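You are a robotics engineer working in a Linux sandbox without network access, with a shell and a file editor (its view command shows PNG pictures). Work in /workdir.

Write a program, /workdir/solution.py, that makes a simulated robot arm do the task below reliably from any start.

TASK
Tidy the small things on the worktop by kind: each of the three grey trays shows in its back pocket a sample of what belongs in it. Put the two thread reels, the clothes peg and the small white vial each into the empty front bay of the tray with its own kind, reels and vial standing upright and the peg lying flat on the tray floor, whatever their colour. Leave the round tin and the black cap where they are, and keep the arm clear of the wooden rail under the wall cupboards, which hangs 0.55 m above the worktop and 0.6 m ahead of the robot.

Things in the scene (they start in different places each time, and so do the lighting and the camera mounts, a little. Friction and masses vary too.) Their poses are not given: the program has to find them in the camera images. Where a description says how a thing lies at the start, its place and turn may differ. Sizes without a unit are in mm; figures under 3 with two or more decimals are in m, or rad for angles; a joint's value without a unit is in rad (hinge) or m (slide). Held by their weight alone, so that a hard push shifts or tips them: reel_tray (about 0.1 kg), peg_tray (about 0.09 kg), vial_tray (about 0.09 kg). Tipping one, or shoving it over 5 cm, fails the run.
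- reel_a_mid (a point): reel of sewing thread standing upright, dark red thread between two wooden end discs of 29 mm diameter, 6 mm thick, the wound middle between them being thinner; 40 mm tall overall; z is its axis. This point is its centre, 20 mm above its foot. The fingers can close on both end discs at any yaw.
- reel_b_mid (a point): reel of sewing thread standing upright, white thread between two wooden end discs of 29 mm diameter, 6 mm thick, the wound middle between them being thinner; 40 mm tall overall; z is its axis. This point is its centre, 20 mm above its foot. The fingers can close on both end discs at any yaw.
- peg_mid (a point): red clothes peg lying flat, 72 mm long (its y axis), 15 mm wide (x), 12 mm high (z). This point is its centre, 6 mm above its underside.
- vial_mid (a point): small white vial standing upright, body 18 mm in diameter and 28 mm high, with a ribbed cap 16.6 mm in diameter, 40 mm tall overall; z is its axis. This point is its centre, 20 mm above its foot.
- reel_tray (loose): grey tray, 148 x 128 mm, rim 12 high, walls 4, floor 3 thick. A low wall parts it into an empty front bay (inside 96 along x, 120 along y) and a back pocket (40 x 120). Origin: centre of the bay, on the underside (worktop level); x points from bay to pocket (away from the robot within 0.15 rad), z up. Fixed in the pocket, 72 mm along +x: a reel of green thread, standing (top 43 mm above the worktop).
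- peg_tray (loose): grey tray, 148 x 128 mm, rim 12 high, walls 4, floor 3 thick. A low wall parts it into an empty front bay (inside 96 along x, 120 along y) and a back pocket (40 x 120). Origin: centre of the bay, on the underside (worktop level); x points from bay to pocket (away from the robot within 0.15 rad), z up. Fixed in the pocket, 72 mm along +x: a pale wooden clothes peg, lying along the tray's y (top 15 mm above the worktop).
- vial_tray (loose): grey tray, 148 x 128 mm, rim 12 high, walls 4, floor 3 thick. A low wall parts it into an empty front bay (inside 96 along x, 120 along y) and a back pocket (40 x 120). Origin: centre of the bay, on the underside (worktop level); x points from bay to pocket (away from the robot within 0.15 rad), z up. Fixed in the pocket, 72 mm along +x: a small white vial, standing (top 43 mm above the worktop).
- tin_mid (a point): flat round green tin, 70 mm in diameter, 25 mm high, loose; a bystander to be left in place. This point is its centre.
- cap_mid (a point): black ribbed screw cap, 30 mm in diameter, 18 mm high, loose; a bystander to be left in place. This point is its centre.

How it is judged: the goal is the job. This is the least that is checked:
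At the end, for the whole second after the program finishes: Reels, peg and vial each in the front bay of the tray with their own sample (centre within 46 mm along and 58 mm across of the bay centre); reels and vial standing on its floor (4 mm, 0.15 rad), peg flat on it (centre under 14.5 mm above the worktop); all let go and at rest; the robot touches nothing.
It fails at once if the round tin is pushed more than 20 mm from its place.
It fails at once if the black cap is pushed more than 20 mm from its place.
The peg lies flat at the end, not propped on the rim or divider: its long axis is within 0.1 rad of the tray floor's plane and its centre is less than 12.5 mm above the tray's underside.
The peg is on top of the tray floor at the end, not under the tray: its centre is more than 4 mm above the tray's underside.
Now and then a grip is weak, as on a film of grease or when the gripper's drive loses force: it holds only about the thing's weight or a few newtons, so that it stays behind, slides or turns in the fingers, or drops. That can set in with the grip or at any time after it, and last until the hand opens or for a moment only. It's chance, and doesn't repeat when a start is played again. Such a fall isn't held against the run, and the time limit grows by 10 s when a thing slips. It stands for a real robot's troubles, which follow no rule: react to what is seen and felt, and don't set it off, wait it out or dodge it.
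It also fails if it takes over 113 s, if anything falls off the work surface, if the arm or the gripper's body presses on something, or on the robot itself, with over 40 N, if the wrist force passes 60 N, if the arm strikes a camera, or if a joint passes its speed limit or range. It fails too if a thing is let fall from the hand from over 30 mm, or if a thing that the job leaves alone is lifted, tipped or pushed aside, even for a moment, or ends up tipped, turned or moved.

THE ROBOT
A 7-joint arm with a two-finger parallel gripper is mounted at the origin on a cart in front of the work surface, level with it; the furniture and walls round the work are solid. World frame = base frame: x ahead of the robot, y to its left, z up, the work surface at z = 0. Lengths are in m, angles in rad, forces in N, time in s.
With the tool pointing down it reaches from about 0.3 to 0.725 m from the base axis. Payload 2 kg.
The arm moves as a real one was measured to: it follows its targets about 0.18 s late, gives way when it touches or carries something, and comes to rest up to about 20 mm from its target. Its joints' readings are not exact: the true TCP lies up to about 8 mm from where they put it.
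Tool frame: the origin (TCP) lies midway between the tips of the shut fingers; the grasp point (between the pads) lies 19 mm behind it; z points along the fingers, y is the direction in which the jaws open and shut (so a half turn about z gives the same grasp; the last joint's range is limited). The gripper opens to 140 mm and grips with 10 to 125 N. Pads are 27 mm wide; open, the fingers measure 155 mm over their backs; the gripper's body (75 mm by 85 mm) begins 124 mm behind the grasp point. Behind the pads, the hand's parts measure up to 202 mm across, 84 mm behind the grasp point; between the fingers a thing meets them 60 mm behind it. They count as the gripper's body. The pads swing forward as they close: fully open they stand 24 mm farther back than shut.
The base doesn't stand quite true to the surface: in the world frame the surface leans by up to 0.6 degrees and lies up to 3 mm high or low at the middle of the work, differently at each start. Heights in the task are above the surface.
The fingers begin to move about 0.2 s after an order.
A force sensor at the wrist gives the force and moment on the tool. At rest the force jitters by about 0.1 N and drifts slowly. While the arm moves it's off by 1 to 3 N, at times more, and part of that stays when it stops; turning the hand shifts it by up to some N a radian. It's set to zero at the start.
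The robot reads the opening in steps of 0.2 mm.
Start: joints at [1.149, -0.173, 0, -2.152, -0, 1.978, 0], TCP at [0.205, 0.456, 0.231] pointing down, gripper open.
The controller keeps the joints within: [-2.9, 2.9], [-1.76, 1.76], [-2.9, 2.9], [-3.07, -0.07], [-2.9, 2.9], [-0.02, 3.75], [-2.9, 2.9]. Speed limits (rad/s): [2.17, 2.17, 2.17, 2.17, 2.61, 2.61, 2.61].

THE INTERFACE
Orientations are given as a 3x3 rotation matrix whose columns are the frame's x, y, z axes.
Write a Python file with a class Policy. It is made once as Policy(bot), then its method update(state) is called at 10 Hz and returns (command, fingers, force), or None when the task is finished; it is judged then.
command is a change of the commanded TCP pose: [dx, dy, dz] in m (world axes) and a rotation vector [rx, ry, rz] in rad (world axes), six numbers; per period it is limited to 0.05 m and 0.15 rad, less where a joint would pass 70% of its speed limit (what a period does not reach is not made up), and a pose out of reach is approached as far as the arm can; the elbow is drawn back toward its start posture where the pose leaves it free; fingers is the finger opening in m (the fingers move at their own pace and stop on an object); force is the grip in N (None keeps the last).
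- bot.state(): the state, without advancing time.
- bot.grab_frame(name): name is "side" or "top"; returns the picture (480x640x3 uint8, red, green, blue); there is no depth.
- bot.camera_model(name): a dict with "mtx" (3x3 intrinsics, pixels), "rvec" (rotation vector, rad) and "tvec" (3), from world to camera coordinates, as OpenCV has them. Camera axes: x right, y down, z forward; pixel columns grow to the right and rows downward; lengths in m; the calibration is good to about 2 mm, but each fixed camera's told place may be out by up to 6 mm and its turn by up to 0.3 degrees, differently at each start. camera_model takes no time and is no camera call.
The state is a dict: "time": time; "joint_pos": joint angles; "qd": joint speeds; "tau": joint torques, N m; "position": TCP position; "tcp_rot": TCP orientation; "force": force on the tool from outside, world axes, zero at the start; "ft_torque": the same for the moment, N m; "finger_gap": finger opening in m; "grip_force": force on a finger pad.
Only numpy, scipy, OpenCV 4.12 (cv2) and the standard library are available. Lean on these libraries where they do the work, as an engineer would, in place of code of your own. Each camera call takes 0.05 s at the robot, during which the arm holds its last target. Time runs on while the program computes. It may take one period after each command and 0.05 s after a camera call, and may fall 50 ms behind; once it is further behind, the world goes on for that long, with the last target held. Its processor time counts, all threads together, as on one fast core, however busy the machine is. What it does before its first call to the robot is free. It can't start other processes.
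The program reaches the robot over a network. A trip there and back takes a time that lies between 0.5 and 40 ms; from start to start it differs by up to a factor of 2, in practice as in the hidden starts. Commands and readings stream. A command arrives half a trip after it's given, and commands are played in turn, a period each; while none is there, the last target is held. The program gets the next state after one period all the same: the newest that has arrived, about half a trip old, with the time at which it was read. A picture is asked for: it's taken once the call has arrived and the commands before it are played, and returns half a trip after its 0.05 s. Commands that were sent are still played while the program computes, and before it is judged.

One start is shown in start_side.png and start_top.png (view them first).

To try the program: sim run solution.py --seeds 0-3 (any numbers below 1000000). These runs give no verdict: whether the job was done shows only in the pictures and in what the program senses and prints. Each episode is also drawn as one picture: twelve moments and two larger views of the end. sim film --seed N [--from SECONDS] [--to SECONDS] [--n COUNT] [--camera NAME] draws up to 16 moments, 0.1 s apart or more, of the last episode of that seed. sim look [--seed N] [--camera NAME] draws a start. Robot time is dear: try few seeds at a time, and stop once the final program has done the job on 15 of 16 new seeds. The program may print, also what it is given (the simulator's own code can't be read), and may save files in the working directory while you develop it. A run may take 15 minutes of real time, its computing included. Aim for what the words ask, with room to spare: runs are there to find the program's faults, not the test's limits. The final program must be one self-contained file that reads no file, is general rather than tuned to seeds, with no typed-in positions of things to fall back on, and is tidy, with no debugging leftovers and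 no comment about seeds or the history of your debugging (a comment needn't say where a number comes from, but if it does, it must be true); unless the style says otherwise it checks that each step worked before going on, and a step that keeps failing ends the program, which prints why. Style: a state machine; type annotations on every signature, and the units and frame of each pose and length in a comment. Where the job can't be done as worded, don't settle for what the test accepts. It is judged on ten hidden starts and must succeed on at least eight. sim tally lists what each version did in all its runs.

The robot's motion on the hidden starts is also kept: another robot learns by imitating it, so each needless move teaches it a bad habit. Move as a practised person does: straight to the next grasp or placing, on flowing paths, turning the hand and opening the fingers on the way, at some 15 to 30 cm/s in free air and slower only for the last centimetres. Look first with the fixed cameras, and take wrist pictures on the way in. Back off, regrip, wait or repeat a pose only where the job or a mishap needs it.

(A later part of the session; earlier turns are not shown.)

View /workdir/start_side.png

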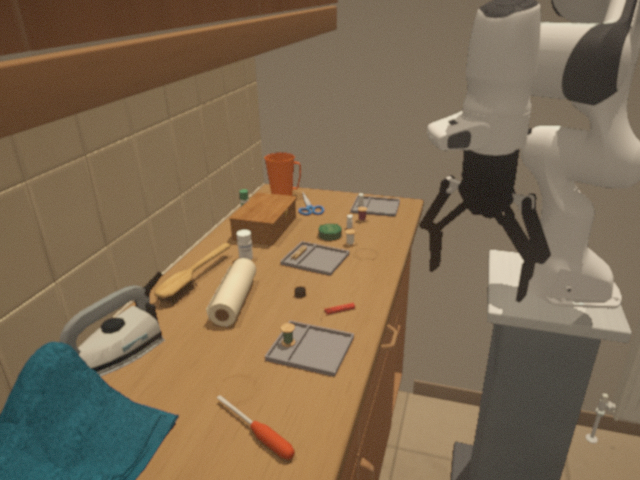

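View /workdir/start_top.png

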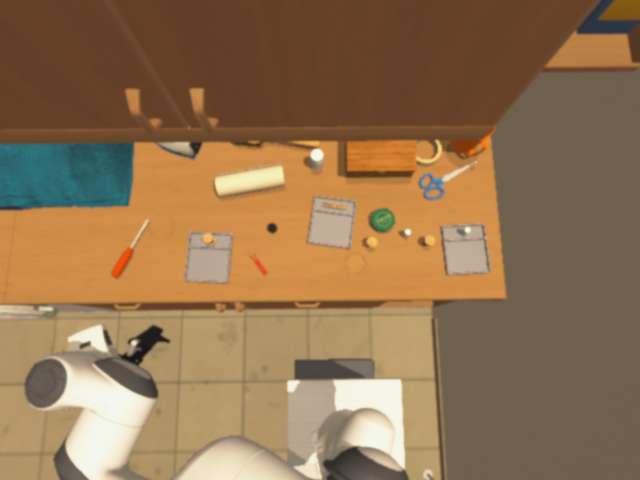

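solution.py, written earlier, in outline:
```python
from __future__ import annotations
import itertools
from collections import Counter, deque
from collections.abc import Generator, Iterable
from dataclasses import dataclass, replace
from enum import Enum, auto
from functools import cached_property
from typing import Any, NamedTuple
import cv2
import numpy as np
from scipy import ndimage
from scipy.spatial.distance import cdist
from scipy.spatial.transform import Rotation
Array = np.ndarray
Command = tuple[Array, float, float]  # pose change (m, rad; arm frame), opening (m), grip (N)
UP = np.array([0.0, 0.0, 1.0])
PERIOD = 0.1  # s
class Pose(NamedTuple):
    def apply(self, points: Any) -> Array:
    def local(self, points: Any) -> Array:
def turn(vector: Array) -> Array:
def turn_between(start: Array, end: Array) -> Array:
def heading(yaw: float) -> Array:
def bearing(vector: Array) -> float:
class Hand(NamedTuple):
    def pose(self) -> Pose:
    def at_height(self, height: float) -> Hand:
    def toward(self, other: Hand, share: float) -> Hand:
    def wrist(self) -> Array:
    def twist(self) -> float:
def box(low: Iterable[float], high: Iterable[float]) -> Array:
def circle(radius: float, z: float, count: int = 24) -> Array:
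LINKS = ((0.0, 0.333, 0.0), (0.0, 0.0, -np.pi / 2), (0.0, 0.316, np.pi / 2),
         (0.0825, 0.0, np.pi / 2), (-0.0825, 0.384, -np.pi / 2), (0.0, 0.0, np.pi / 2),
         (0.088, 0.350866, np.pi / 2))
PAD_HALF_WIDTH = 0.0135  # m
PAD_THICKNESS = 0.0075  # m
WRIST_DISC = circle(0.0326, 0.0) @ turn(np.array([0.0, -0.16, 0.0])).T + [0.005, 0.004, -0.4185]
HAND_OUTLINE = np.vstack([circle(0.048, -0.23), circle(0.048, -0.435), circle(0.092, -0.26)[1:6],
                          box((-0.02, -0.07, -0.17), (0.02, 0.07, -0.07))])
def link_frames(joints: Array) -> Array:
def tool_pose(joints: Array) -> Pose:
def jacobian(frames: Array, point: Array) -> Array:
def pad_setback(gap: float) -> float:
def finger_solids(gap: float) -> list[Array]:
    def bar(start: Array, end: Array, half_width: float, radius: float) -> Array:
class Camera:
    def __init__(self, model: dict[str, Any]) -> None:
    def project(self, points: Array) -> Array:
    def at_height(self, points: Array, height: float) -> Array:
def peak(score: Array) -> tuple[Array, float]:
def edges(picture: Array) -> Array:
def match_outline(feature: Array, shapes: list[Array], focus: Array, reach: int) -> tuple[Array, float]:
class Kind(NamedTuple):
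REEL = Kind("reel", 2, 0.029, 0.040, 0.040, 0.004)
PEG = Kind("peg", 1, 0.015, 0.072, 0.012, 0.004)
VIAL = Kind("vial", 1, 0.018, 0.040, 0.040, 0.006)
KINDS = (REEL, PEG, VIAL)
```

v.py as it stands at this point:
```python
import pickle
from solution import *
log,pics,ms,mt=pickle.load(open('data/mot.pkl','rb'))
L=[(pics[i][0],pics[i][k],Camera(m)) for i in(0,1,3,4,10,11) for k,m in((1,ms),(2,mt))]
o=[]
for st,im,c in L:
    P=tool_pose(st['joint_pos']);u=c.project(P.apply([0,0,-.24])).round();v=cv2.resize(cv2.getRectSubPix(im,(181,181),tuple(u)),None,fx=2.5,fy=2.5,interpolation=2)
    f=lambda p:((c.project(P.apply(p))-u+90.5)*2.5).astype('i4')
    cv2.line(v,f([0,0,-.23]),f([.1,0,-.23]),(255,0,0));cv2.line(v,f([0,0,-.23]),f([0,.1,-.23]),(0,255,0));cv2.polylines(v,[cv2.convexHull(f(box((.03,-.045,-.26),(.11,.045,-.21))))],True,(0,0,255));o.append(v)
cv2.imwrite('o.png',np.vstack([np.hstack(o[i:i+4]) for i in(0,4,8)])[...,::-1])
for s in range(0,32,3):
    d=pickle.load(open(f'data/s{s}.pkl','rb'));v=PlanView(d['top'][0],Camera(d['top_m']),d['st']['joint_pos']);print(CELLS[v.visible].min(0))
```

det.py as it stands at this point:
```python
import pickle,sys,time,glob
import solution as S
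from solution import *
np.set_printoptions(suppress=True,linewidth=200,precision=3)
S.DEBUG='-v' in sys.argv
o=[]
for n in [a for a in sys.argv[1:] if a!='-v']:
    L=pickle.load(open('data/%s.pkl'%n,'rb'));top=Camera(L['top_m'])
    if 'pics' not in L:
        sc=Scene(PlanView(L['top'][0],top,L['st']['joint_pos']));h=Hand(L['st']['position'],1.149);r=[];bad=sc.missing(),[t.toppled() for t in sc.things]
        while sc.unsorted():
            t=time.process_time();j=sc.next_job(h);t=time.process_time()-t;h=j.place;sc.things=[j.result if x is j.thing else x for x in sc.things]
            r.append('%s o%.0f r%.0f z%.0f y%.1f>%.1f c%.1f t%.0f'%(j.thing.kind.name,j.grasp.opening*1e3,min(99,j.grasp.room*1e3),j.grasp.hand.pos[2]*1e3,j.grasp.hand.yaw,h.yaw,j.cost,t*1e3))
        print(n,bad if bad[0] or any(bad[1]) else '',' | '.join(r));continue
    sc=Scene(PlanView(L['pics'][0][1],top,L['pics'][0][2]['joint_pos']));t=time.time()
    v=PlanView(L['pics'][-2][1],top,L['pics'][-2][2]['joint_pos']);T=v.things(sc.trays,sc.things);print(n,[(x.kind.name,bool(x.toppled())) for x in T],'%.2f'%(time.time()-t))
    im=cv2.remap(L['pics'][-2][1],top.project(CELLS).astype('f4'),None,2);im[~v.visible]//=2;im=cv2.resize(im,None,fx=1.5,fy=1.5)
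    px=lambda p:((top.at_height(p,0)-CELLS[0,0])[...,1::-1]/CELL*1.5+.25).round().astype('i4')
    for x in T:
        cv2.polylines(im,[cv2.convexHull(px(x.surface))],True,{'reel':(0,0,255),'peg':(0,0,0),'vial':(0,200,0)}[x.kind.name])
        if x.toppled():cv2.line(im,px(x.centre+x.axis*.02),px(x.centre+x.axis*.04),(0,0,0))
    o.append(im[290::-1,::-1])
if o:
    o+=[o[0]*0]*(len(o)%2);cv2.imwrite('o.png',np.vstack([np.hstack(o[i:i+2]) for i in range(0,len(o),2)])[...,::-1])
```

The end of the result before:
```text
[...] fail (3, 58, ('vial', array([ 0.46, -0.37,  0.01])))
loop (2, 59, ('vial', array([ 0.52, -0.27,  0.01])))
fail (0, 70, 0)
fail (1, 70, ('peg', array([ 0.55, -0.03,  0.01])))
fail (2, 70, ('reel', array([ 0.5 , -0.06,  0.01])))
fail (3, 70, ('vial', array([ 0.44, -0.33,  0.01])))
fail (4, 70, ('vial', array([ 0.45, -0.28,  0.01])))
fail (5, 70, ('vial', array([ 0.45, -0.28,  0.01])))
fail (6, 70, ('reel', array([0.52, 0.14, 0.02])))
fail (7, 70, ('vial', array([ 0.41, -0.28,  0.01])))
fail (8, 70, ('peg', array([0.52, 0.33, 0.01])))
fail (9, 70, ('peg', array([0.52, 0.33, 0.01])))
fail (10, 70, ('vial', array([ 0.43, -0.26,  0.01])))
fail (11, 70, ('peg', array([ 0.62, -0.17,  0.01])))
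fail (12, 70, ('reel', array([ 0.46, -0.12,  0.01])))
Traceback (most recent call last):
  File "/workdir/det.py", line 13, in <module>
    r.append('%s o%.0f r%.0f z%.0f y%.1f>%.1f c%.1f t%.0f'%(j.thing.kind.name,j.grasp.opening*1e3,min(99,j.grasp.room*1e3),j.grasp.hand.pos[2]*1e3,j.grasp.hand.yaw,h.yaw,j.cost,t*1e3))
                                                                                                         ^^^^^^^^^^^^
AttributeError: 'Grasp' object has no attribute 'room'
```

```bash
cd /workdir; sed -i 's/j.grasp.room\*1e3/1e3*clearance(j.grasp.hand,j.grasp.opening,sc._obstacles(j.result,j.thing.centre,.08))/' det.py; python3 det.py $(seq -f s%g 32 69) $(seq -f s%g 71 79) | grep -E '\(| r-?[0-6] |c[2-9]\.|z20'
cat > v.py <<'E'
import pickle
from solution import *
np.set_printoptions(suppress=True,linewidth=200,precision=3)
o=[]
for s in range(32,80):
    d=pickle.load(open(f'data/s{s}.pkl','rb'))
    c=Camera(d['top_m']);cs=Camera(d['side_m']);v=PlanView(d['top'][0],c,d['st']['joint_pos']);S=Scene(v)
    K=Calibration(c,cs);u=K._update;n=[];K._update=lambda *a:n.append(u(*a));K.see_trays(d['side'][0],S.trays.values());K.see_wrist(d['top'][0],d['st']['joint_pos']);K.see_fingers(d['side'][0],d['st']['joint_pos'],.14)
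    if sum(n)<5:print(s,n)
    if s in(70,34,48,49,59):print(s,S.wall,S.front,{k.name:t.pos for k,t in S.trays.items()},[(t.kind.name,t.centre,round(bearing(t.axis),2)) for t in S.things] if s==70 else '')
    r=[]
    for th in S.things:
        P=th.surface;P=P+(K._map_error(th.centre)+K._camera_error(cs,th.centre))@K.state
        u=cs.project(P);m=u.mean(0).round()
        im=cv2.resize(cv2.getRectSubPix(d['side'][0],(29,29),tuple(m)),None,fx=4,fy=4,interpolation=cv2.INTER_CUBIC)
        cv2.polylines(im,[cv2.convexHull(((u-m+14.5)*4-.5).round().astype('i4'))],True,(0,255,0));r.append(im)
    o.append(np.hstack(r))
    if s==70:x=cv2.remap(d['top'][0],c.project(CELLS).astype('f4'),None,2);f=((c.at_height(S.fixed,0)-CELLS[0,0])/CELL).round().astype(int);x[f[:,0].clip(0,224),f[:,1]]=0
cv2.imwrite('o.png',np.vstack([np.hstack(o[i:i+4]) for i in range(0,48,4)]+[cv2.resize(x[::-1,::-1],(1856,673))])[...,::-1])
E
python3 v.py
```

View /workdir/o.png

```text
s41  reel o57 r41 z4 y1.0>-1.2 c0.4 t31 | reel o57 r48 z4 y-1.0>1.1 c2.0 t28 | vial o46 r39 z6 y0.5>0.9 c0.5 t37 | peg o43 r99 z4 y1.6>1.3 c0.1 t19
34 -0.48 0.37400000000000005 {'reel': array([0.476, 0.405, 0.   ]), 'peg': array([ 0.437, -0.287,  0.   ]), 'vial': array([0.481, 0.038, 0.   ])} 
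38 [True, True, True, True]
40 [True, True, True, True]
42 [True, True, True, True]
48 -0.478 0.38000000000000006 {'reel': array([0.46 , 0.478, 0.   ]), 'peg': array([ 0.46, -0.37,  0.  ]), 'vial': array([0.458, 0.08 , 0.   ])} 
49 -0.474 0.37600000000000006 {'reel': array([0.445, 0.128, 0.   ]), 'peg': array([0.485, 0.404, 0.   ]), 'vial': array([ 0.471, -0.351,  0.   ])} 
59 -0.484 0.37200000000000005 {'reel': array([ 0.541, -0.038,  0.   ]), 'peg': array([0.471, 0.399, 0.   ]), 'vial': array([ 0.483, -0.387,  0.   ])} 
70 -0.46599999999999997 0.37200000000000005 {'reel': array([0.52 , 0.144, 0.   ]), 'peg': array([0.513, 0.349, 0.   ]), 'vial': array([ 0.513, -0.375,  0.   ])} [('peg', array([ 0.61 , -0.217,  0.006]), 3.08), ('vial', array([ 0.408, -0.227,  0.02 ]), 0.0), ('reel', array([ 0.471, -0.139,  0.02 ]), 0.0), ('reel', array([ 0.378, -0.442,  0.02 ]), 0.0)]
79 [True, True, True, True]
```

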